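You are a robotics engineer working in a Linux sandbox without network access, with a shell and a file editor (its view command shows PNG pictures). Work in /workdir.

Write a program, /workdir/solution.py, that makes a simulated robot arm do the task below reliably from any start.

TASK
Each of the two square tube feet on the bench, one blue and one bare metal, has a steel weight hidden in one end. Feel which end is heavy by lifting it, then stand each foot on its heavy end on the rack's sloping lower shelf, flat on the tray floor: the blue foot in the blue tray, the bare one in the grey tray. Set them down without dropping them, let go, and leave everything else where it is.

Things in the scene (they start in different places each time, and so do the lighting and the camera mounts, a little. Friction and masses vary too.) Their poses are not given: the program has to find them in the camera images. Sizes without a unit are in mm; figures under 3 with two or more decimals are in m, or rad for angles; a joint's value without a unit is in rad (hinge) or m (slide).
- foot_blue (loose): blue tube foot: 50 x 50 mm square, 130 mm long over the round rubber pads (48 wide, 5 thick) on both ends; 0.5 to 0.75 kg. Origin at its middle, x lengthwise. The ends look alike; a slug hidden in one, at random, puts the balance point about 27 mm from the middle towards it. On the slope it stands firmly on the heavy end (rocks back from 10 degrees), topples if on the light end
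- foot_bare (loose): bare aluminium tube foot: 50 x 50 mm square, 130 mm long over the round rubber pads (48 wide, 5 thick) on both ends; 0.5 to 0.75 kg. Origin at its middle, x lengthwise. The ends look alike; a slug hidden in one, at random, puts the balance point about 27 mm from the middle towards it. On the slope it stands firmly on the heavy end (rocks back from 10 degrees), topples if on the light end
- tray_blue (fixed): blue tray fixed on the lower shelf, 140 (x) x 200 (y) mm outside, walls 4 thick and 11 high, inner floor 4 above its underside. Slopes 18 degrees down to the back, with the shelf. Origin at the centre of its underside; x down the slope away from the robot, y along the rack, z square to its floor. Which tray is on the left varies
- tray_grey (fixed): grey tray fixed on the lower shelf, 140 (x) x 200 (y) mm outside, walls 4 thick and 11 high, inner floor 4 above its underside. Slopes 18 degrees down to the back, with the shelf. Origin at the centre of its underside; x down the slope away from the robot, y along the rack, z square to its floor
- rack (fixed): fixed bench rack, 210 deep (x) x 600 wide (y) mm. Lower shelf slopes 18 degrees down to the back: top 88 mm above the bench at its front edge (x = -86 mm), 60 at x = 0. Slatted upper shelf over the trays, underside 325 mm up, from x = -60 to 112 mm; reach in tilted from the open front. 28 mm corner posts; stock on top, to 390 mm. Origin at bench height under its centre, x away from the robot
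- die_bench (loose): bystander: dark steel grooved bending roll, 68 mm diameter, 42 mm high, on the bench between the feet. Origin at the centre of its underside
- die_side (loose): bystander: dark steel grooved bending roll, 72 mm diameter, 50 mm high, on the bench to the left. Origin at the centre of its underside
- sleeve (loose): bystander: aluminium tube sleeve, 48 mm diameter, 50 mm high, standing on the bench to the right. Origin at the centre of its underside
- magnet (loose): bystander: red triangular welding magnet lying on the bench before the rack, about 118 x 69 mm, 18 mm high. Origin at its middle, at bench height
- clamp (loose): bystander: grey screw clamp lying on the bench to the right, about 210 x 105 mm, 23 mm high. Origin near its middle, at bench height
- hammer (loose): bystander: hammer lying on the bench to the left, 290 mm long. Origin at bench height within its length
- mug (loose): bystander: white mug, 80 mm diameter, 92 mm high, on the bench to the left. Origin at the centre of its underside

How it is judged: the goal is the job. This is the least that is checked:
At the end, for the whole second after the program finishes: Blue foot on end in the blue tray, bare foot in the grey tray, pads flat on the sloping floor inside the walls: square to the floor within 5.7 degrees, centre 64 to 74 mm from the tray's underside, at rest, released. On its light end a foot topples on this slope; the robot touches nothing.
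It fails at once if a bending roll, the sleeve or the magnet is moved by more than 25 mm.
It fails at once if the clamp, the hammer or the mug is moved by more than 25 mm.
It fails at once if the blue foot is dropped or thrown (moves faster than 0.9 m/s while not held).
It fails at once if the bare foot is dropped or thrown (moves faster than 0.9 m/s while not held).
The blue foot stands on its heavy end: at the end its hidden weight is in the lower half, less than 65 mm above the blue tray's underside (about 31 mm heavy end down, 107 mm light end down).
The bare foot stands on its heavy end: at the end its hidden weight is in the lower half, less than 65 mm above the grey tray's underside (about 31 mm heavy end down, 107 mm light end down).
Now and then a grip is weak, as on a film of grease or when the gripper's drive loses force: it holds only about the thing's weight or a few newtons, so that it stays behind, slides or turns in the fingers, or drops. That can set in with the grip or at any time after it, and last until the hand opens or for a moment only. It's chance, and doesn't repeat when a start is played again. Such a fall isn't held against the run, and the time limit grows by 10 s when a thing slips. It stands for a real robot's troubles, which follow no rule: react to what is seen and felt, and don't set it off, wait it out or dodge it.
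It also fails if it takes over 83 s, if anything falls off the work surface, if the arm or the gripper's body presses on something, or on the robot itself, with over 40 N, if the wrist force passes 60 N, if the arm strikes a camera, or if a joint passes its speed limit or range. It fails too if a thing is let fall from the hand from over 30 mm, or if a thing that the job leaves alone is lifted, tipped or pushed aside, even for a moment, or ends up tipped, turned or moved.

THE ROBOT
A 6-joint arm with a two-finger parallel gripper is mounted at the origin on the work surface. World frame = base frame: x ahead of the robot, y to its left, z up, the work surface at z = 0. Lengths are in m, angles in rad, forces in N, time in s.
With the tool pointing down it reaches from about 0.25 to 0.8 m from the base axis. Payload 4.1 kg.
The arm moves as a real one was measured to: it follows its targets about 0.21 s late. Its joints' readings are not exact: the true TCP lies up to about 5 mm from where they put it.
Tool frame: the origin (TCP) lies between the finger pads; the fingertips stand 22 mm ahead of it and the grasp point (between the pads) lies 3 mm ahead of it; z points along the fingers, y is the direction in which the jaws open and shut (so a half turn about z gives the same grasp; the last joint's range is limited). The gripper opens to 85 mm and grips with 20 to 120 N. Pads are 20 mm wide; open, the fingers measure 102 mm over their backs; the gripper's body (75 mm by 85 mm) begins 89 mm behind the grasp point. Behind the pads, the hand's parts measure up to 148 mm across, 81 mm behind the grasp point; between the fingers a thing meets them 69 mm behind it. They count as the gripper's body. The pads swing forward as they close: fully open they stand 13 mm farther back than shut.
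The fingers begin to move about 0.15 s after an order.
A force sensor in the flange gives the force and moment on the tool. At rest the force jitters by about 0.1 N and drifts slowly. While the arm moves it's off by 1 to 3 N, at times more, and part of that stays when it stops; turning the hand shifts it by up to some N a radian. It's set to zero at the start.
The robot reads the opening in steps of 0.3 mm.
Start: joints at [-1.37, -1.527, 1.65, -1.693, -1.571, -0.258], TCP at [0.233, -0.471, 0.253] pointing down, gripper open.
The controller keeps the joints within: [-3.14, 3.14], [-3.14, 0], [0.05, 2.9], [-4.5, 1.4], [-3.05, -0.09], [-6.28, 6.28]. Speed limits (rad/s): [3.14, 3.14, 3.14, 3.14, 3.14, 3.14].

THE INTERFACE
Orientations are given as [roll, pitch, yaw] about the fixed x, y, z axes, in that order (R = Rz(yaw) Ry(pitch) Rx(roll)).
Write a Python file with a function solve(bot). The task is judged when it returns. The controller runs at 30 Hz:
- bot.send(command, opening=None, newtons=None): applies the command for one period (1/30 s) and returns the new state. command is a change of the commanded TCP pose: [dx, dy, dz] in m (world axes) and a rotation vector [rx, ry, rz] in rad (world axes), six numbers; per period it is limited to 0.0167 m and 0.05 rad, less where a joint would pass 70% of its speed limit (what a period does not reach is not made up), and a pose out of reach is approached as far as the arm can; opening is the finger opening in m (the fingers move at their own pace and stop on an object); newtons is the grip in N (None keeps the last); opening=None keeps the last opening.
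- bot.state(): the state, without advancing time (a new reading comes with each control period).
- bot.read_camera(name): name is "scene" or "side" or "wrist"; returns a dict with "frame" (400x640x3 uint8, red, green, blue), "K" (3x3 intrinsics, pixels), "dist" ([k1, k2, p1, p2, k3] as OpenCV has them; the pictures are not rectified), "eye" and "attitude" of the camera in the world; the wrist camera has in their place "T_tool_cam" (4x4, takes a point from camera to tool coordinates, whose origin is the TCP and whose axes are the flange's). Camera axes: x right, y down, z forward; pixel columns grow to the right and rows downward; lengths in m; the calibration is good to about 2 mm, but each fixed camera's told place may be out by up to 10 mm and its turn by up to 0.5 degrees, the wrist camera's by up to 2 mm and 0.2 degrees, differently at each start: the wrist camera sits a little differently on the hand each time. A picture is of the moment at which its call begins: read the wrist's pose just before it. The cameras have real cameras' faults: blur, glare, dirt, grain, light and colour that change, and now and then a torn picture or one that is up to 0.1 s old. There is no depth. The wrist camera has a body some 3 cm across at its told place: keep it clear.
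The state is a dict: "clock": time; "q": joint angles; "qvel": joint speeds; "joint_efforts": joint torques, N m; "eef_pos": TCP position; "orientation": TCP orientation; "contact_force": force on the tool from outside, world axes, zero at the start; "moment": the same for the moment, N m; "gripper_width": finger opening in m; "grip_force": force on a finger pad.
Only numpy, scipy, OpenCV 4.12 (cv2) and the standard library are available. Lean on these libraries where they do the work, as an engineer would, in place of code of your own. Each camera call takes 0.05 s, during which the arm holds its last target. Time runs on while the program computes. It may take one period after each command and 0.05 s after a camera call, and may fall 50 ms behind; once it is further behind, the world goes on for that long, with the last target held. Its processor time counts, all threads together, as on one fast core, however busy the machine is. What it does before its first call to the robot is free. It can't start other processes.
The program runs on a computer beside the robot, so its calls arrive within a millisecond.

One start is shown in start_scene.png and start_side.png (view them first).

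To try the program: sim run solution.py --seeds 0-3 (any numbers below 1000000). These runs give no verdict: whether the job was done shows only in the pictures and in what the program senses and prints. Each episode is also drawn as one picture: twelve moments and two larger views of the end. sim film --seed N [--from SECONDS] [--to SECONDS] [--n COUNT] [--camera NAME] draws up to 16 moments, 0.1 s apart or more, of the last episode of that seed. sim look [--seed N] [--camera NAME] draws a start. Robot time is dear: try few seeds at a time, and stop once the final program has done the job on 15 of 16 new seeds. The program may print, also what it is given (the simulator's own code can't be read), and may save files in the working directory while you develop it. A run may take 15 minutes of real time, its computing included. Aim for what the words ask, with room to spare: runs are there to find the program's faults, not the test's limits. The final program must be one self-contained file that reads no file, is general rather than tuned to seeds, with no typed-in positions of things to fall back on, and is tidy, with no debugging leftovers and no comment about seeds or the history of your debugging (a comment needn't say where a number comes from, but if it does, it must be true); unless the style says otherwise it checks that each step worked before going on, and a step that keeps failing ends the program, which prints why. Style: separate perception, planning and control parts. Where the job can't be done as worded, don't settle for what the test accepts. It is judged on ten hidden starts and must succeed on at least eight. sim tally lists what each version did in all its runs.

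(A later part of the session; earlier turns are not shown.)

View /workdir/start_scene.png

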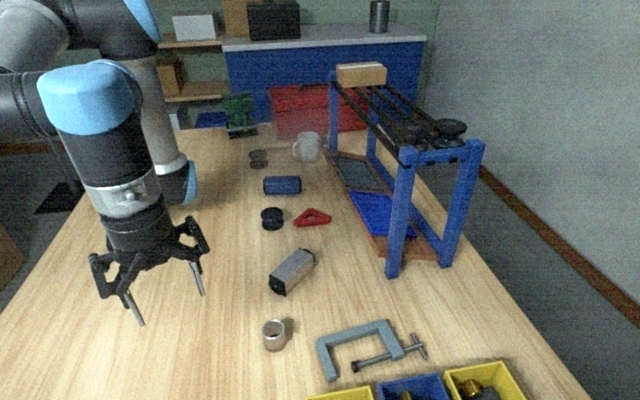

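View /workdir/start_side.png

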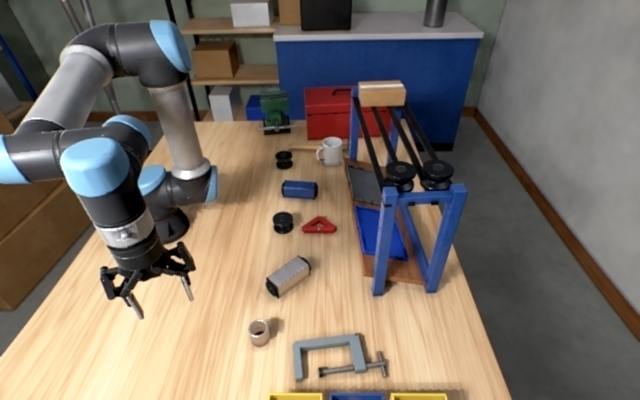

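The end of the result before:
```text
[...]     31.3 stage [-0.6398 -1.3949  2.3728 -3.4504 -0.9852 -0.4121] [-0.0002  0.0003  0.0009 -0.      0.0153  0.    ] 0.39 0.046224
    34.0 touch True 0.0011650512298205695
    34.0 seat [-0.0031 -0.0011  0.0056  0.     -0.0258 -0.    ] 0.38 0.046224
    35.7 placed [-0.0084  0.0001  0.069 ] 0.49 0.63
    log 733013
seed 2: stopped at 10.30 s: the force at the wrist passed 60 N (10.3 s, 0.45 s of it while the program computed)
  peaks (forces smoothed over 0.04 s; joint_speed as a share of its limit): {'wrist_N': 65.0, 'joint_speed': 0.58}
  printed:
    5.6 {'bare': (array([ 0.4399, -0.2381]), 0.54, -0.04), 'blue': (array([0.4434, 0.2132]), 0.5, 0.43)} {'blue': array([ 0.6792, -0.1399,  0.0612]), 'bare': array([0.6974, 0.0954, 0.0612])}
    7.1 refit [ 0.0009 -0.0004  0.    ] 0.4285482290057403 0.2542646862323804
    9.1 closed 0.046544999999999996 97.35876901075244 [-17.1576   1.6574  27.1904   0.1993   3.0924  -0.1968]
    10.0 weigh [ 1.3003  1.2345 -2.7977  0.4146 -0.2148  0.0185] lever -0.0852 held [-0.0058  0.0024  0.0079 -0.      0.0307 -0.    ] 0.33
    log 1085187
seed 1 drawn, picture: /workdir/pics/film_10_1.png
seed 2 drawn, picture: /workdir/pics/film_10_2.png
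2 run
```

```bash
cd /workdir; cat > lg.py <<'E'
import pickle,sys,numpy as np
np.set_printoptions(precision=2,suppress=True,linewidth=200,floatmode='fixed',sign=' ')
sh,log=pickle.load(open(f'd/r_{sys.argv[1]}.pkl','rb'))
for s in log[::int(sys.argv[4]) if len(sys.argv)>4 else 1]:
    if float(sys.argv[2])<=s['clock']<=float(sys.argv[3]): print(f"{s['clock']:.2f}",s['eef_pos']*1e3,'dz %.2f'%(s['cmd'][2]*1e3),s['contact_force'],s['moment'],'%.1f %.0f'%(s['gripper_width']*1e3,s['grip_force']),s['open'])
E
cat > sh.py <<'E'
import pickle,sys,numpy as np,cv2
sh,log=pickle.load(open(f'd/r_{sys.argv[1]}.pkl','rb'))
ims=[]
for s in sh[int(sys.argv[2]):int(sys.argv[3])]:
    i=s['frame'][...,::-1].copy();cv2.putText(i,'%.1f'%s['state']['clock'],(5,20),0,.7,(0,255,0),2);ims.append(i)
while len(ims)%3: ims.append(ims[0]*0)
cv2.imwrite('m.png',np.vstack([np.hstack(ims[i:i+3]) for i in range(0,len(ims),3)]))
E
python3 lg.py 1085187 8.2 10.4; echo; python3 lg.py 733013 15.3 16.9;echo;  python3 lg.py 733013 23 24.3; python3 sh.py 733013 4 16
```

View /workdir/m.png

View /workdir/pics/film_10_1.png

View /workdir/pics/film_10_2.png

```text
8.20 [ 444.01  212.76   31.24] dz 0.00 [-0.09  1.53  0.53] [ 0.04  0.37 -0.01] 85.4 0 None
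8.23 [ 444.09  212.75   30.91] dz 0.00 [-0.39  1.59  0.55] [ 0.05  0.37 -0.01] 85.4 0 None
8.27 [ 444.15  212.73   30.66] dz 0.00 [-0.50  1.69  0.35] [ 0.05  0.37 -0.01] 85.4 0 None
8.30 [ 444.20  212.73   30.49] dz 0.00 [-0.37  1.74  0.51] [ 0.06  0.37 -0.02] 85.4 0 None
8.33 [ 444.23  212.71   30.35] dz 0.00 [-0.37  1.44  0.25] [ 0.06  0.38 -0.02] 85.4 0 None
8.37 [ 444.26  212.71   30.26] dz 0.00 [-0.39  1.65  0.48] [ 0.06  0.37 -0.02] 85.4 0 None
8.40 [ 444.28  212.71   30.19] dz 0.00 [-0.18  1.60  0.44] [ 0.05  0.38 -0.02] 85.4 0 None
8.43 [ 444.28  212.70   30.14] dz 0.00 [-0.24  1.49  0.53] [ 0.07  0.37 -0.02] 85.4 0 None
8.47 [ 444.30  212.70   30.10] dz 0.00 [ 0.00  1.53  0.49] [ 0.05  0.37  0.00] 85.4 0 None
8.50 [ 444.30  212.70   30.08] dz 0.00 [-0.04  1.51  0.35] [ 0.05  0.37 -0.01] 85.4 0 None
8.53 [ 444.31  212.70   30.06] dz 0.00 [-0.31  1.61  0.58] [ 0.05  0.36 -0.00] 85.4 0 0
8.57 [ 444.31  212.70   30.05] dz 0.00 [-0.06  1.42  0.46] [ 0.05  0.37 -0.01] 85.4 0 0
8.60 [ 444.31  212.70   30.03] dz 0.00 [-0.11  1.37  0.43] [ 0.06  0.37 -0.01] 85.4 0 0
8.63 [ 444.32  212.70   30.02] dz 0.00 [-0.25  1.36  0.48] [ 0.06  0.38 -0.00] 85.4 0 0
8.67 [ 444.32  212.70   30.02] dz 0.00 [-0.02  1.39  0.36] [ 0.05  0.37 -0.01] 84.1 0 0
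8.70 [ 444.32  212.70   30.01] dz 0.00 [-0.03  1.37  0.26] [ 0.05  0.36 -0.01] 79.6 0 0
8.73 [ 444.32  212.70   30.02] dz 0.00 [-0.01  1.45 -0.02] [ 0.05  0.37 -0.00] 74.5 0 0
8.77 [ 444.32  212.70   30.01] dz 0.00 [-0.18  1.38  0.11] [ 0.06  0.37 -0.01] 69.7 0 0
8.80 [ 444.32  212.70   30.01] dz 0.00 [-0.14  1.45  0.18] [ 0.06  0.37 -0.01] 64.5 0 0
8.83 [ 444.32  212.70   30.00] dz 0.00 [-0.05  1.29  0.40] [ 0.05  0.37 -0.01] 59.4 0 0
8.87 [ 444.33  212.70   30.01] dz 0.00 [-0.00  1.51  0.42] [ 0.07  0.38 -0.00] 54.6 0 0
8.90 [ 444.61  213.23   30.33] dz 0.00 [-3.89  9.26 14.29] [ 1.61  0.72  0.27] 49.8 8 0
8.93 [ 444.65  213.32   30.88] dz 0.00 [-27.37   2.11  39.75] [-0.33  5.36 -0.43] 46.9 96 0
8.97 [ 444.60  213.34   31.04] dz 0.00 [-18.48   3.25  29.00] [ 0.20  3.67 -0.22] 46.5 97 0
9.00 [ 444.60  213.35   31.06] dz 0.00 [-17.41   3.38  27.64] [ 0.24  3.48 -0.21] 46.5 97 0
9.03 [ 444.60  213.35   31.06] dz 0.00 [-17.56   3.45  27.42] [ 0.24  3.48 -0.20] 46.5 97 0
9.07 [ 444.60  213.34   31.06] dz 0.00 [-17.36   3.19  27.61] [ 0.25  3.47 -0.21] 46.5 97 0
9.10 [ 444.67  213.25   30.93] dz 0.05 [-0.26  4.92  5.79] [ 0.88  0.17 -0.01] 46.2 105 0
9.13 [ 444.75  213.24   30.81] dz 0.24 [-2.64  5.63  9.25] [ 0.94  0.53  0.14] 46.2 105 0
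9.17 [ 444.61  213.10   30.57] dz 0.58 [ 1.25  1.70 -2.33] [ 0.32  0.16  0.02] 48.5 39 0
9.20 [ 444.41  212.90   30.28] dz 1.07 [ 0.70  3.09 -0.54] [ 0.60  0.17  0.09] 49.4 13 0
9.23 [ 444.35  212.90   30.28] dz 1.60 [ 0.73  3.34 -0.86] [ 0.62  0.22  0.06] 49.8 9 0
9.27 [ 444.30  212.89   30.45] dz 2.06 [ 0.67  3.53 -0.94] [ 0.67  0.26  0.08] 49.8 8 0
9.30 [ 444.27  212.90   30.86] dz 2.31 [ 0.59  3.54 -1.02] [ 0.71  0.27  0.09] 49.8 8 0
9.33 [ 444.25  212.90   31.55] dz 2.25 [ 0.60  3.74 -0.95] [ 0.72  0.27  0.11] 49.8 8 0
9.37 [ 444.24  212.90   32.53] dz 1.90 [ 0.40  4.21 -0.78] [ 0.72  0.27  0.09] 49.8 7 0
9.40 [ 444.25  212.90   33.80] dz 1.40 [ 0.32  4.00 -0.58] [ 0.70  0.28  0.09] 49.8 7 0
9.43 [ 444.27  212.90   35.26] dz 0.89 [ 0.80  4.13 -0.18] [ 0.66  0.27  0.09] 49.8 7 0
9.47 [ 444.31  212.90   36.81] dz 0.45 [ 0.52  3.59 -0.46] [ 0.62  0.27  0.06] 49.8 7 0
9.50 [ 444.34  212.90   38.32] dz 0.17 [ 0.31  3.10 -0.59] [ 0.59  0.28  0.08] 49.8 6 0
9.53 [ 444.38  212.89   39.72] dz 0.03 [ 0.23  2.87 -0.22] [ 0.56  0.29  0.06] 49.8 6 0
9.57 [ 444.40  212.89   40.91] dz 0.00 [ 0.40  3.13 -0.12] [ 0.53  0.28  0.04] 49.8 6 0
9.60 [ 444.41  212.89   41.89] dz 0.00 [ 0.31  2.96 -0.32] [ 0.55  0.29  0.05] 49.8 6 0
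9.63 [ 444.41  212.89   42.67] dz 0.00 [ 0.26  3.18 -0.01] [ 0.53  0.28  0.07] 49.8 6 0
9.67 [ 444.40  212.89   43.27] dz 0.00 [ 0.48  3.60 -0.08] [ 0.55  0.28  0.06] 49.8 7 0
9.70 [ 444.45  212.95   43.89] dz 0.00 [-45.36  -0.53  65.78] [-1.76  9.31 -0.91] 45.9 82 0
9.73 [ 444.49  213.04   44.60] dz 0.00 [-1.82  2.96  0.93] [ 0.29  0.79  0.03] 44.6 102 0
9.77 [ 444.45  213.00   44.66] dz 0.00 [ 1.05  3.55 -0.49] [ 0.62  0.18  0.08] 44.6 102 0
9.80 [ 444.41  212.95   44.68] dz 0.00 [ 1.34  3.24 -1.39] [ 0.60  0.11  0.02] 44.6 102 0
9.83 [ 444.36  212.89   44.71] dz 0.00 [ 1.25  3.02 -1.94] [ 0.53  0.12  0.02] 44.6 102 0
9.87 [ 444.32  212.84   44.73] dz 0.00 [ 1.07  2.94 -2.35] [ 0.47  0.16  0.00] 44.6 102 0
9.90 [ 444.28  212.81   44.74] dz 0.00 [ 1.01  2.71 -2.69] [ 0.43  0.19 -0.01] 44.6 103 0
9.93 [ 444.27  212.79   44.76] dz 0.00 [ 0.99  2.40 -2.97] [ 0.40  0.19  0.01] 44.6 103 0
9.97 [ 444.25  212.77   44.77] dz 0.00 [ 0.94  2.30 -2.90] [ 0.38  0.18 -0.01] 44.6 103 0
10.05 [ 444.21  212.74   44.79] dz -0.05 [ 0.95  2.16 -3.03] [ 0.34  0.21  0.00] 44.6 103 0
10.08 [ 444.20  212.74   44.79] dz -0.24 [ 0.99  2.27 -3.10] [ 0.33  0.22  0.01] 44.6 103 0
10.12 [ 444.20  212.74   44.79] dz -0.58 [ 1.04  2.18 -3.33] [ 0.34  0.22 -0.00] 44.6 103 0
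10.15 [ 444.20  212.73   44.76] dz -1.07 [ 0.88  2.11 -2.87] [ 0.32  0.23 -0.01] 44.6 103 0
10.18 [ 444.24  212.73   44.68] dz -1.57 [ 0.21  1.63 -0.81] [ 0.22  0.28 -0.04] 44.6 103 0
10.22 [ 444.29  212.74   44.58] dz -1.94 [-10.71   0.50  15.23] [-0.47  2.42 -0.30] 44.6 104 0
10.25 [ 444.35  212.76   44.44] dz -2.02 [-24.44  -1.83  35.34] [-1.42  5.04 -0.67] 44.6 106 0
10.28 [ 444.42  212.80   44.25] dz -1.79 [-43.70  -4.38  63.94] [-2.82  8.74 -1.21] 44.6 109 0

15.32 [ 695.44  157.22  139.92] dz -0.38 [ -9.02   3.23 -13.10] [-0.20  3.15  0.03] 46.2 104 0
15.35 [ 695.34  157.21  139.61] dz -0.38 [ -8.89   2.87 -12.67] [-0.19  3.13  0.02] 46.2 104 0
15.38 [ 695.24  157.20  139.29] dz -0.38 [ -8.78   2.70 -12.61] [-0.19  3.15  0.04] 46.2 104 0
15.42 [ 695.13  157.19  138.94] dz -0.38 [ -8.81   2.83 -12.54] [-0.18  3.15  0.03] 46.2 104 0
15.45 [ 695.01  157.19  138.59] dz -0.38 [ -8.97   2.73 -12.63] [-0.19  3.15  0.03] 46.2 104 0
15.48 [ 694.90  157.18  138.23] dz -0.38 [ -8.96   2.71 -12.60] [-0.19  3.15  0.03] 46.2 104 0
15.52 [ 694.78  157.17  137.86] dz -0.38 [ -8.89   2.97 -12.78] [-0.19  3.14  0.04] 46.2 104 0
15.55 [ 694.66  157.16  137.49] dz -0.38 [ -9.05   2.92 -12.86] [-0.19  3.15  0.01] 46.2 104 0
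15.58 [ 694.55  157.16  137.12] dz -0.38 [ -9.24   2.55 -13.00] [-0.19  3.13  0.03] 46.2 104 0
15.62 [ 694.43  157.15  136.74] dz -0.38 [ -9.16   2.78 -12.94] [-0.18  3.15  0.03] 46.2 104 0
15.65 [ 694.30  157.14  136.38] dz -0.38 [ -9.16   2.84 -13.05] [-0.19  3.14  0.03] 46.2 104 0
15.68 [ 694.18  157.13  136.00] dz -0.38 [ -9.18   3.13 -13.05] [-0.19  3.13  0.03] 46.2 104 0
15.72 [ 694.06  157.12  135.62] dz -0.38 [ -9.02   3.04 -12.99] [-0.18  3.15  0.03] 46.2 104 0
15.75 [ 693.93  157.12  135.24] dz -0.38 [ -9.35   3.30 -13.05] [-0.20  3.13  0.03] 46.2 104 0
15.78 [ 693.81  157.12  134.86] dz -0.38 [ -9.31   3.09 -13.22] [-0.19  3.15  0.02] 46.2 104 0
15.82 [ 693.74  157.12  134.68] dz -0.38 [-9.49  3.15 -9.78] [-0.18  2.42  0.04] 46.2 104 0
15.85 [ 693.70  157.13  134.61] dz -0.38 [-9.61  3.39 -7.55] [-0.17  2.02  0.10] 46.2 104 0
15.88 [ 693.66  157.13  134.56] dz 1.57 [-9.82  3.32 -5.89] [-0.15  1.63  0.10] 46.2 104 0
15.92 [ 693.63  157.14  134.52] dz 0.00 [-9.68  3.59 -4.55] [-0.14  1.30  0.11] 46.2 104 0
15.95 [ 693.62  157.14  134.52] dz 0.00 [-9.84  3.31 -4.53] [-0.13  1.31  0.10] 46.2 104 0
15.98 [ 693.63  157.15  134.53] dz 0.00 [-9.87  3.39 -4.80] [-0.14  1.39  0.09] 46.2 104 0
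16.02 [ 693.63  157.15  134.54] dz 0.00 [-9.81  3.31 -5.04] [-0.15  1.49  0.09] 46.2 104 0
16.05 [ 693.64  157.15  134.55] dz 0.00 [-9.94  3.39 -5.35] [-0.14  1.54  0.09] 46.2 104 0
16.08 [ 693.64  157.16  134.55] dz 0.00 [-9.94  3.22 -5.58] [-0.16  1.61  0.09] 46.2 104 0
16.12 [ 693.65  157.16  134.57] dz 0.00 [-10.10   3.30  -5.79] [-0.15  1.63  0.09] 46.2 104 0
16.15 [ 693.65  157.16  134.56] dz 0.00 [-9.90  3.36 -5.78] [-0.14  1.66  0.10] 46.2 104 0
16.18 [ 693.66  157.16  134.57] dz 0.00 [-10.07   3.39  -5.85] [-0.15  1.68  0.09] 46.2 104 0
16.27 [ 693.66  157.16  134.57] dz 0.00 [-10.31   3.32  -5.95] [-0.15  1.73  0.09] 46.2 104 0.085
16.30 [ 693.66  157.16  134.57] dz 0.00 [-10.20   3.37  -6.07] [-0.15  1.72  0.10] 46.2 104 0.085
16.33 [ 693.66  157.17  134.57] dz 0.00 [-10.14   3.35  -5.98] [-0.13  1.73  0.09] 46.2 104 0.085
16.37 [ 693.66  157.17  134.57] dz 0.00 [-10.27   3.20  -6.01] [-0.15  1.74  0.11] 46.2 104 0.085
16.40 [ 693.66  157.16  134.52] dz 0.00 [-5.67  3.16 -9.14] [-0.13  1.56  0.06] 47.8 56 0.085
16.43 [ 693.66  157.12  134.40] dz 0.00 [-9.24  2.95 -6.46] [-0.09  1.61  0.00] 52.3 0 0.085
16.47 [ 693.69  157.12  134.53] dz 0.00 [-9.45  3.10 -6.25] [-0.09  1.57  0.02] 57.1 0 0.085
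16.50 [ 693.70  157.12  134.57] dz 0.00 [-9.50  3.02 -6.23] [-0.09  1.58  0.03] 62.3 0 0.085
16.53 [ 693.70  157.12  134.60] dz 0.00 [-9.49  3.24 -6.33] [-0.09  1.58  0.03] 67.1 0 0.085
16.57 [ 693.70  157.13  134.60] dz 0.00 [-9.68  3.06 -6.22] [-0.09  1.57  0.03] 72.2 0 0.085
16.60 [ 693.70  157.12  134.61] dz 0.00 [-9.55  3.08 -6.31] [-0.07  1.57  0.02] 77.0 0 0.085
16.63 [ 693.70  157.12  134.61] dz 0.00 [-9.48  3.07 -6.35] [-0.09  1.57  0.02] 82.2 0 0.085
16.67 [ 693.70  157.13  134.62] dz 0.00 [-9.43  3.09 -6.36] [-0.07  1.58  0.02] 84.7 0 0.085
16.70 [ 693.70  157.13  134.61] dz 0.00 [-9.60  3.13 -6.29] [-0.08  1.56  0.03] 85.1 0 0.085
16.73 [ 693.70  157.13  134.61] dz 0.00 [-9.32  3.01 -6.18] [-0.09  1.57  0.02] 85.1 0 0.085
16.77 [ 693.70  157.12  134.61] dz 0.00 [-9.50  3.02 -6.26] [-0.09  1.57  0.03] 85.1 0 0.085
16.80 [ 693.70  157.12  134.61] dz 0.08 [-9.44  3.08 -6.36] [-0.07  1.57  0.04] 85.1 0 0.085
16.83 [ 693.69  157.13  134.61] dz 0.38 [-9.38  3.06 -6.51] [-0.09  1.58  0.03] 85.1 0 0.085
16.87 [ 693.68  157.12  134.63] dz 0.94 [-9.15  3.04 -6.35] [-0.09  1.56  0.02] 85.1 0 0.085
16.90 [ 693.57  157.11  134.68] dz 1.72 [-8.97  3.08 -6.47] [-0.07  1.57  0.03] 85.1 0 0.085

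23.02 [ 428.16 -252.78   42.11] dz -1.33 [-5.13  1.16 -4.06] [ 0.44 -0.37 -0.06] 46.2 103 0
23.05 [ 428.16 -252.77   40.96] dz -0.83 [-5.32  1.17 -4.47] [ 0.42 -0.37 -0.06] 46.2 103 0
23.08 [ 428.13 -252.76   39.66] dz -0.41 [-4.96  1.43 -4.54] [ 0.43 -0.38 -0.06] 46.2 103 0
23.12 [ 428.11 -252.74   38.38] dz -0.14 [-5.25  0.64 -4.98] [ 0.44 -0.38 -0.06] 46.2 103 0
23.15 [ 428.08 -252.72   37.17] dz -0.03 [-5.24  0.54 -4.77] [ 0.45 -0.37 -0.06] 46.2 103 0
23.18 [ 428.05 -252.70   36.14] dz 0.00 [-4.95  0.75 -4.78] [ 0.45 -0.38 -0.04] 46.2 103 0
23.22 [ 428.03 -252.69   35.28] dz 0.00 [-4.33  0.48 -4.84] [ 0.45 -0.39 -0.05] 46.2 103 0
23.25 [ 428.03 -252.68   34.61] dz 0.00 [-4.93  0.46 -4.69] [ 0.44 -0.38 -0.06] 46.2 103 0
23.28 [ 428.03 -252.69   34.09] dz 0.00 [-5.16  0.92 -4.38] [ 0.44 -0.37 -0.06] 46.2 103 0
23.32 [ 428.03 -252.69   33.69] dz 0.00 [-5.09  0.50 -4.52] [ 0.44 -0.37 -0.06] 46.2 103 0
23.35 [ 428.04 -252.69   33.40] dz 0.00 [-5.22  0.49 -4.38] [ 0.44 -0.38 -0.05] 46.2 103 0
23.38 [ 428.04 -252.69   33.18] dz 0.00 [-4.92  0.61 -4.32] [ 0.44 -0.37 -0.05] 46.2 103 0
23.42 [ 428.05 -252.70   33.02] dz 0.00 [-4.92  0.60 -4.40] [ 0.44 -0.38 -0.05] 46.2 103 0
23.45 [ 428.05 -252.70   32.90] dz 0.00 [-4.96  0.82 -4.40] [ 0.44 -0.38 -0.07] 46.2 103 0
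23.48 [ 428.06 -252.70   32.81] dz 0.00 [-5.02  0.60 -4.28] [ 0.44 -0.38 -0.05] 46.2 103 0
23.52 [ 428.06 -252.71   32.74] dz -0.40 [-4.78  0.61 -4.48] [ 0.43 -0.39 -0.06] 46.2 103 0
23.55 [ 428.06 -252.71   32.69] dz -0.40 [-4.89  0.79 -4.18] [ 0.43 -0.37 -0.06] 46.2 103 0
23.58 [ 428.07 -252.71   32.62] dz -0.40 [-5.16  0.87 -4.35] [ 0.43 -0.38 -0.05] 46.2 103 0
23.62 [ 428.08 -252.72   32.50] dz -0.40 [-4.93  0.64 -4.16] [ 0.45 -0.38 -0.06] 46.2 103 0
23.65 [ 428.08 -252.72   32.33] dz -0.40 [-5.23  0.66 -4.29] [ 0.44 -0.38 -0.06] 46.2 103 0
23.68 [ 428.09 -252.72   32.10] dz -0.40 [-4.96  0.86 -4.52] [ 0.45 -0.38 -0.05] 46.2 103 0
23.72 [ 428.09 -252.72   31.83] dz -0.40 [-5.06  0.51 -4.47] [ 0.42 -0.37 -0.05] 46.2 103 0
23.75 [ 428.08 -252.72   31.53] dz -0.40 [-4.99  0.67 -4.41] [ 0.43 -0.38 -0.06] 46.2 103 0
23.78 [ 428.08 -252.72   31.21] dz -0.40 [-4.80  0.70 -4.38] [ 0.43 -0.38 -0.06] 46.2 103 0
23.82 [ 428.05 -252.79   30.94] dz -0.40 [-9.49  5.13  9.24] [ 1.19  1.32 -0.47] 46.2 104 0
23.85 [ 428.07 -252.83   30.85] dz 1.94 [-12.63   8.85  18.01] [ 1.82  2.60 -0.81] 46.2 105 0
23.88 [ 428.08 -252.84   30.81] dz 0.00 [-14.66  11.39  23.38] [ 2.22  3.39 -1.04] 46.2 106 0
23.92 [ 428.08 -252.83   30.84] dz 0.00 [-13.64   9.41  19.39] [ 1.94  2.93 -0.93] 46.2 105 0
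23.95 [ 428.06 -252.80   30.86] dz 0.00 [-12.05   7.96  15.37] [ 1.60  2.34 -0.76] 46.2 105 0
23.98 [ 428.04 -252.79   30.88] dz 0.00 [-10.85   6.43  12.14] [ 1.32  1.86 -0.63] 46.2 105 0
24.02 [ 428.02 -252.77   30.90] dz 0.00 [-9.75  5.26  9.62] [ 1.11  1.45 -0.52] 46.2 104 0
24.05 [ 428.01 -252.76   30.90] dz 0.00 [-9.03  4.23  7.83] [ 0.96  1.14 -0.43] 46.2 104 0
24.08 [ 428.00 -252.76   30.92] dz 0.00 [-8.20  3.66  6.45] [ 0.85  0.90 -0.37] 46.2 104 0
24.12 [ 428.00 -252.75   30.93] dz 0.00 [-7.65  3.09  5.38] [ 0.76  0.72 -0.33] 46.2 104 0
24.15 [ 427.99 -252.74   30.93] dz 0.00 [-7.36  2.77  4.69] [ 0.69  0.57 -0.30] 46.2 104 0
24.18 [ 427.99 -252.74   30.93] dz 0.00 [-7.21  2.59  4.27] [ 0.64  0.47 -0.28] 46.2 104 0.085
24.22 [ 427.98 -252.74   30.94] dz 0.00 [-6.99  2.58  3.86] [ 0.59  0.39 -0.24] 46.2 104 0.085
24.25 [ 427.98 -252.74   30.94] dz 0.00 [-6.74  2.26  3.62] [ 0.58  0.33 -0.23] 46.2 104 0.085
24.28 [ 427.97 -252.73   30.94] dz 0.00 [-6.75  2.15  3.41] [ 0.56  0.30 -0.21] 46.2 104 0.085
```

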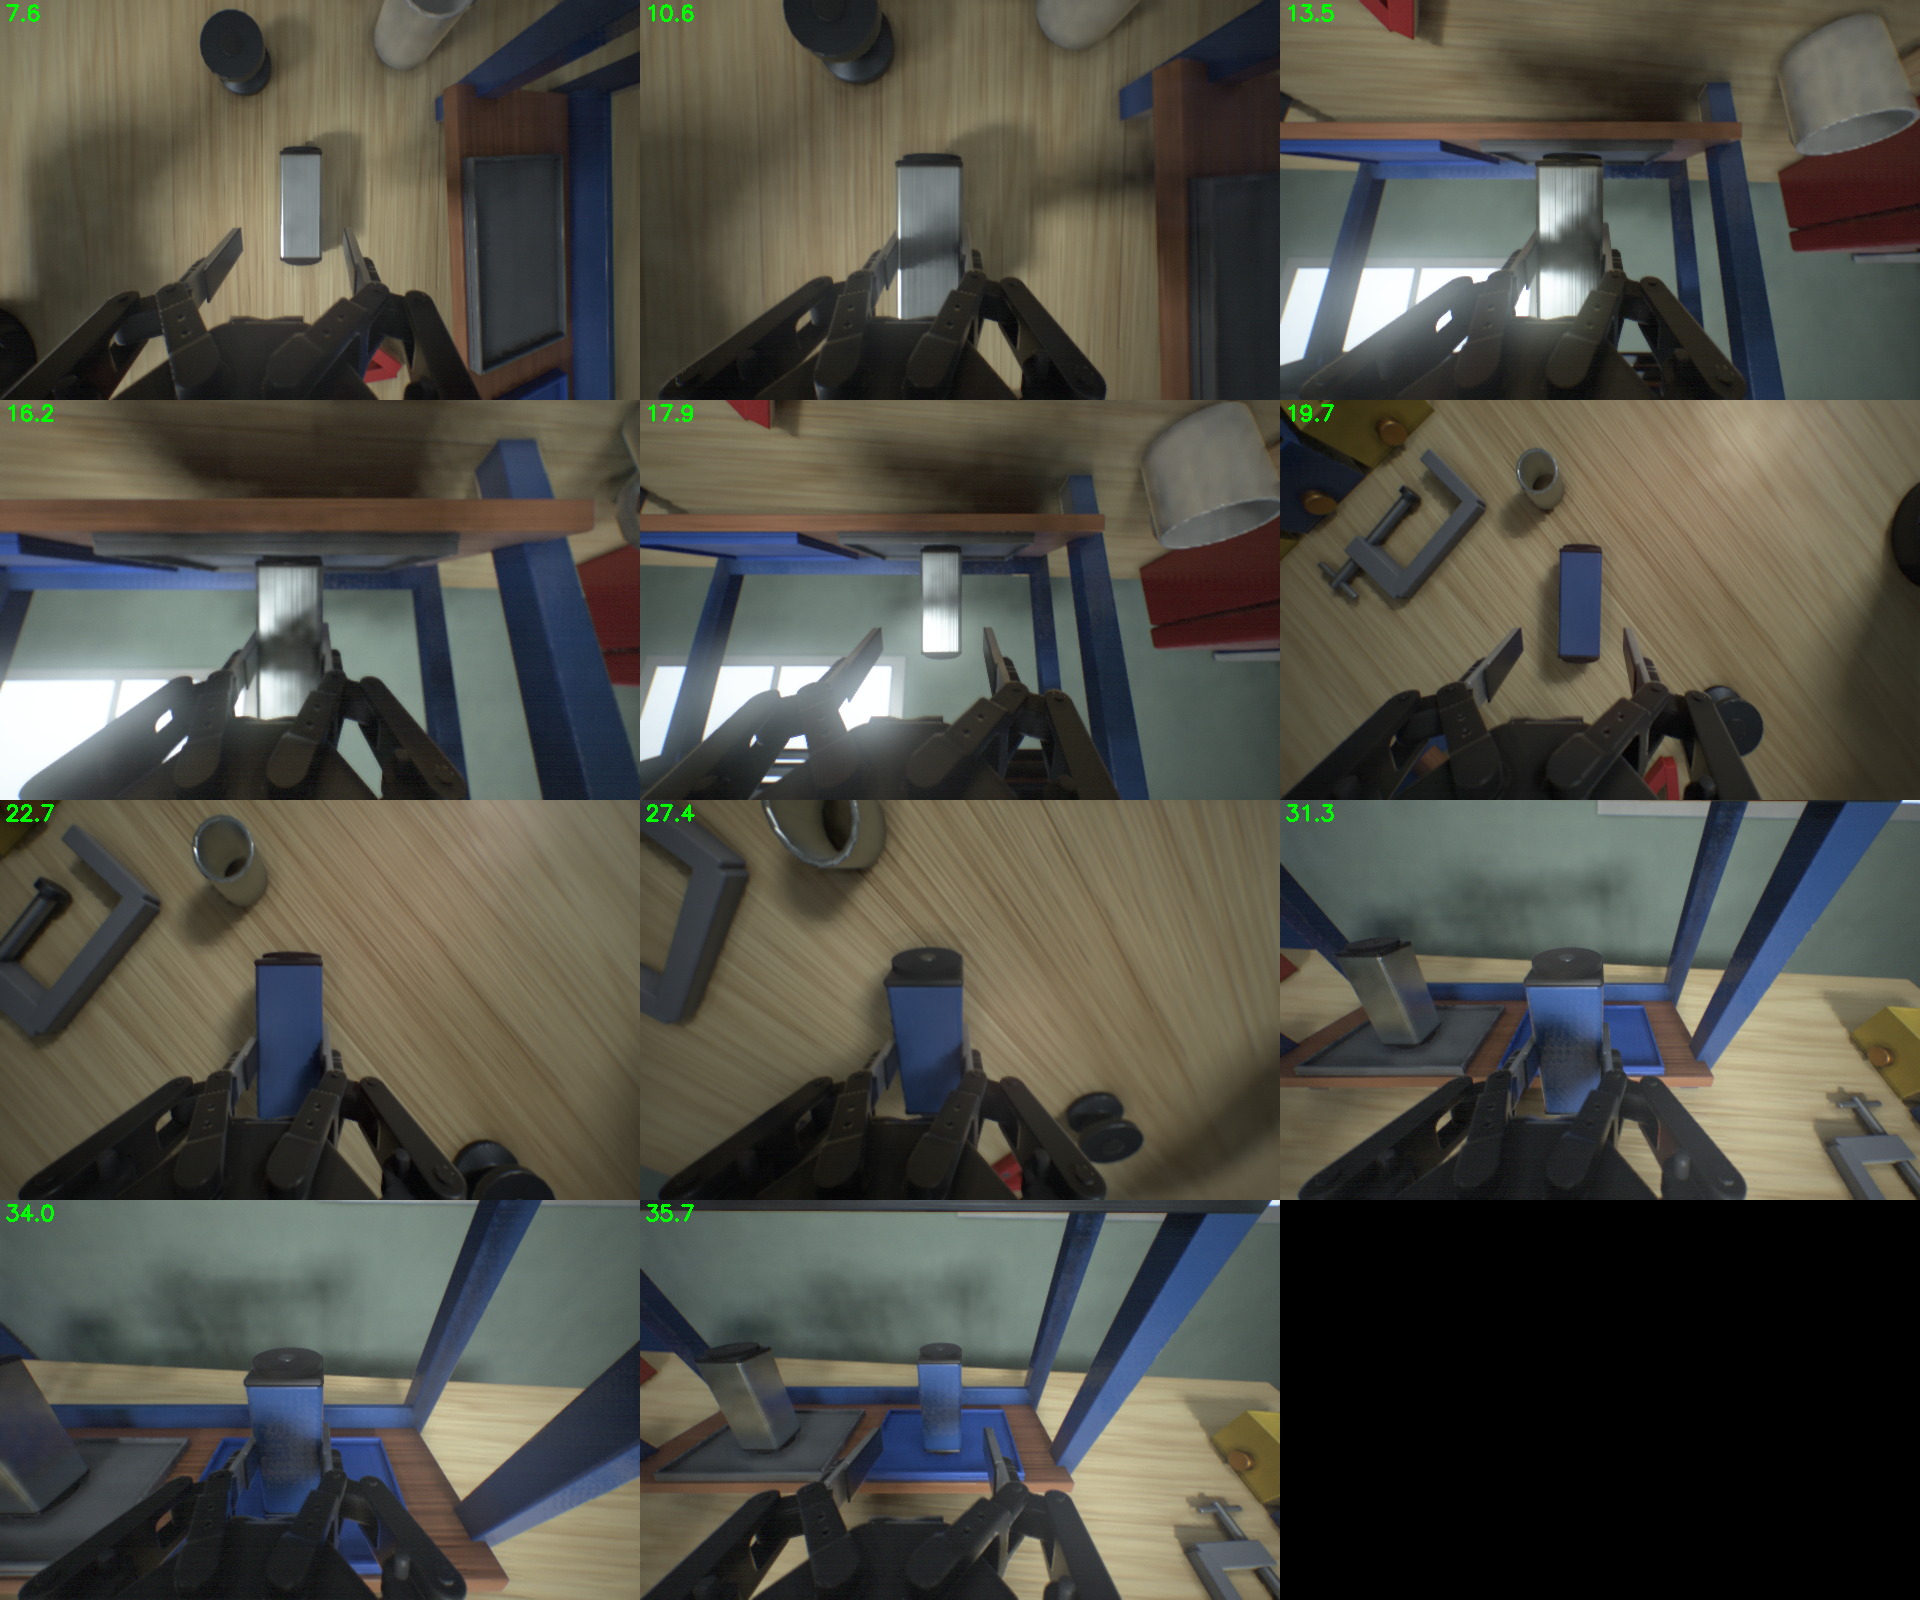

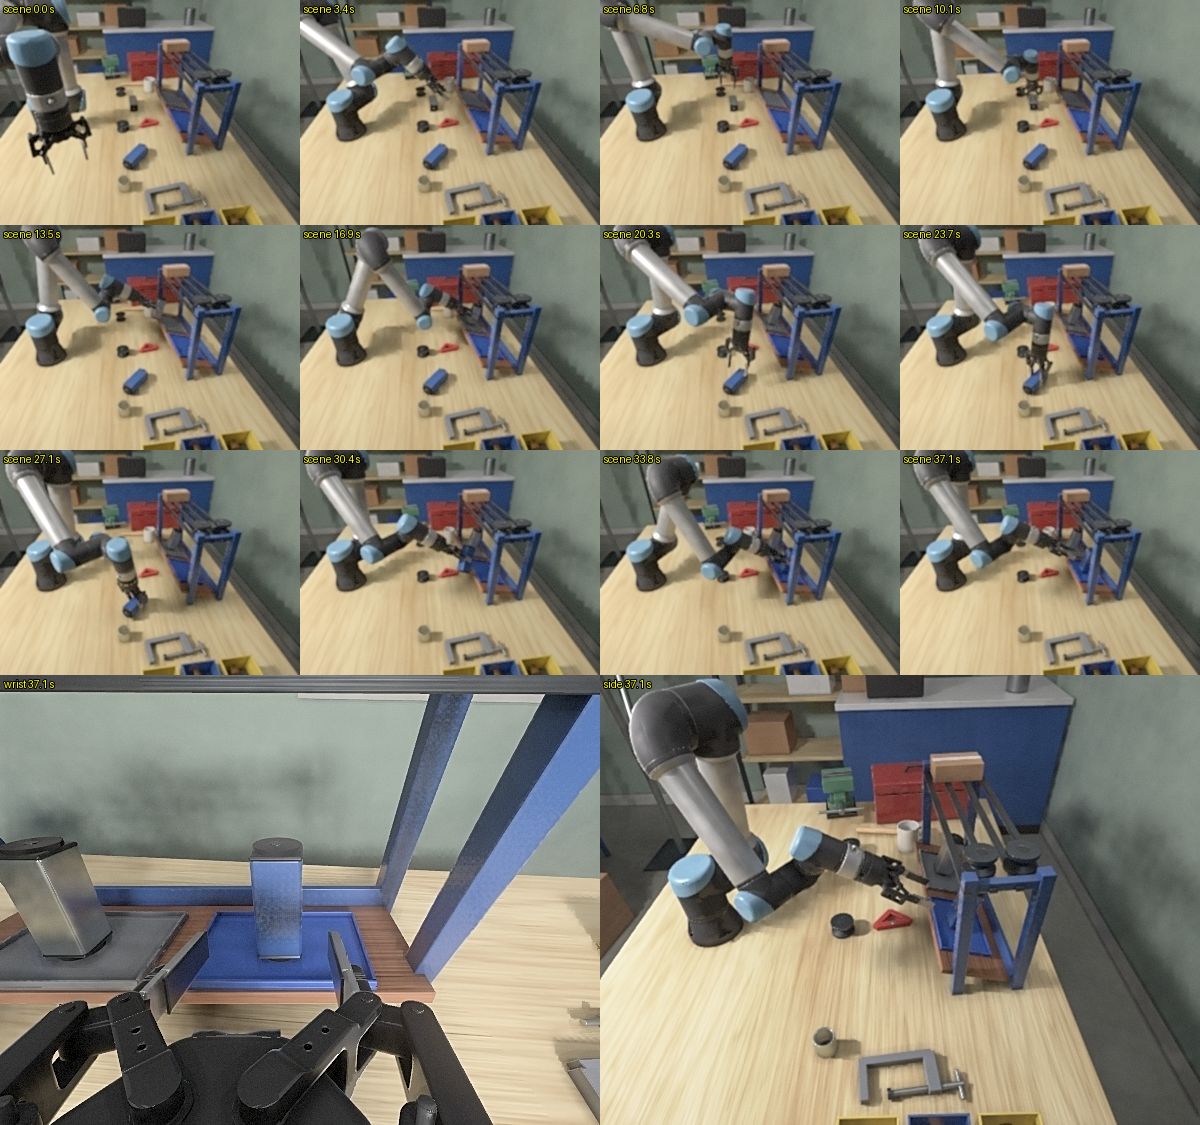

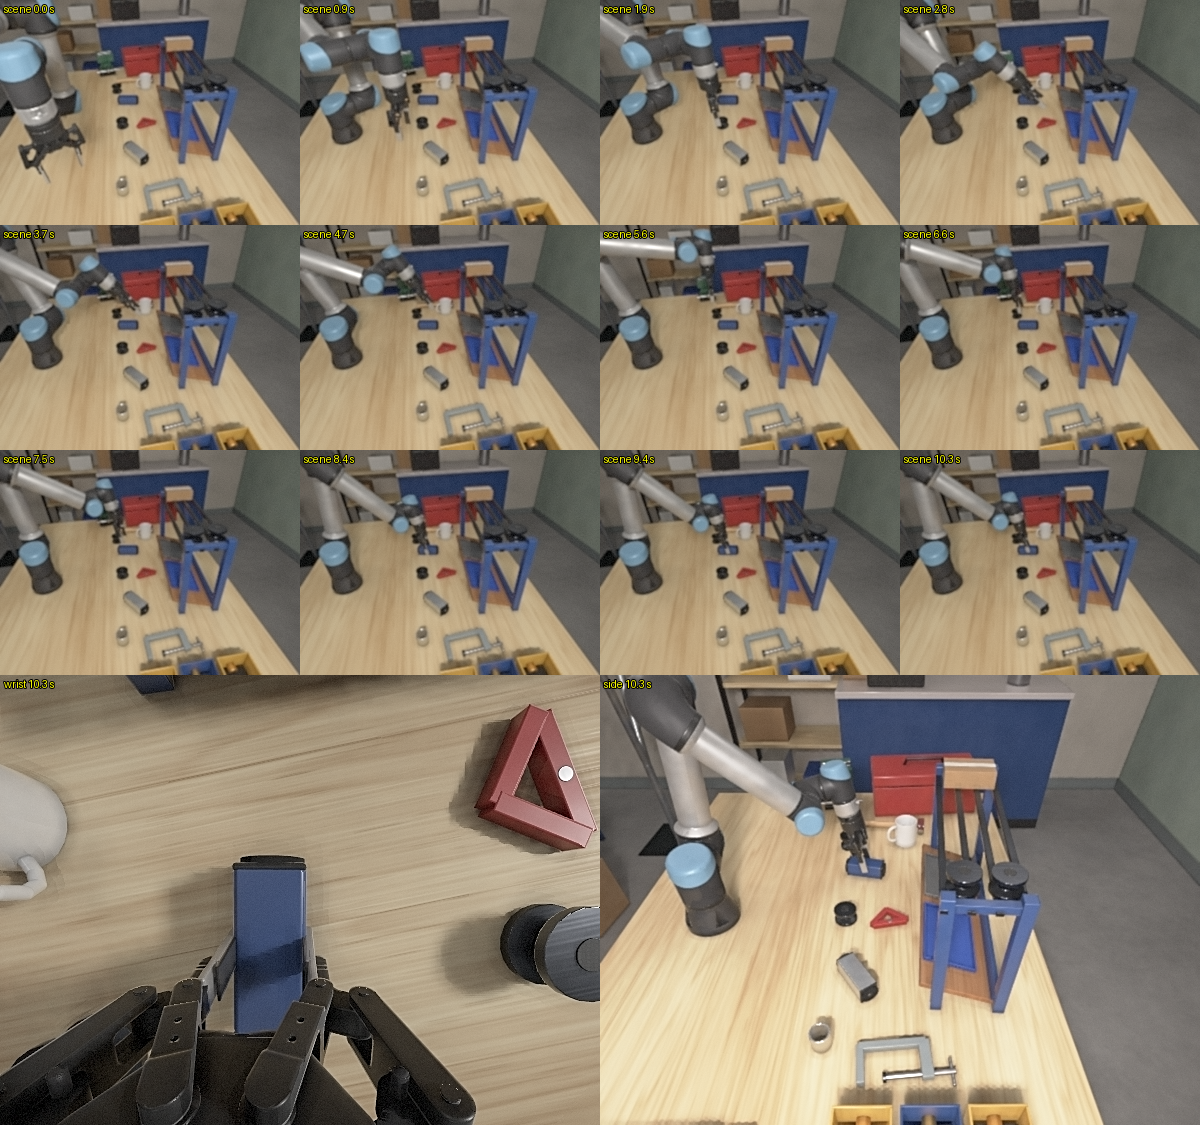

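```bash
cd /workdir; cat > t2.py <<'E'
import pickle,glob,time
exec(''.join(open(f).read() for f in 'p_head.py p_perc.py p_perc2.py p_plan.py'.split()))
np.set_printoptions(precision=4,suppress=True)
sh,log=pickle.load(open('d/r_733013.pkl','rb'))
out=[]
for i,sg in ((5,1),(6,1),(10,1),(11,-1),(12,-1)):
    v=View(sh[i],np.eye(4),True)
    held=np.linalg.inv(pose((0,0,.005),(np.pi,-sg*GRASP_LEAN,0)))
    im=cv2.resize(sh[i]['frame'][130:330,230:350,::-1],None,fx=4,fy=4,interpolation=cv2.INTER_CUBIC)
    for T,c in((held,(0,255,0)),(find_held_foot(v,held).pose,(0,0,255))):
        for p in np.vstack([v.project(transform(T,EDGE_KNOTS[:8]/[1,.98,.98])),v.project(transform(T,END_SEGMENTS))]):
            cv2.circle(im,tuple(int(x) for x in (p-[230,130]+.5)*4),2,c,-1)
    out.append(im)
cv2.imwrite('m.png',np.hstack(out))
F=np.array([s['contact_force'] for s in log]);t=np.array([s['clock'] for s in log])
for a,b in((10.7,15.7),(27.5,33.3)):
    m=np.where((t>a)&(t<b))[0];print(np.linalg.norm(F[m]-F[m-6],axis=1).max())
E
python3 t2.py
```

View /workdir/m.png

```text
3.982267948523821
3.2906867997105325
```

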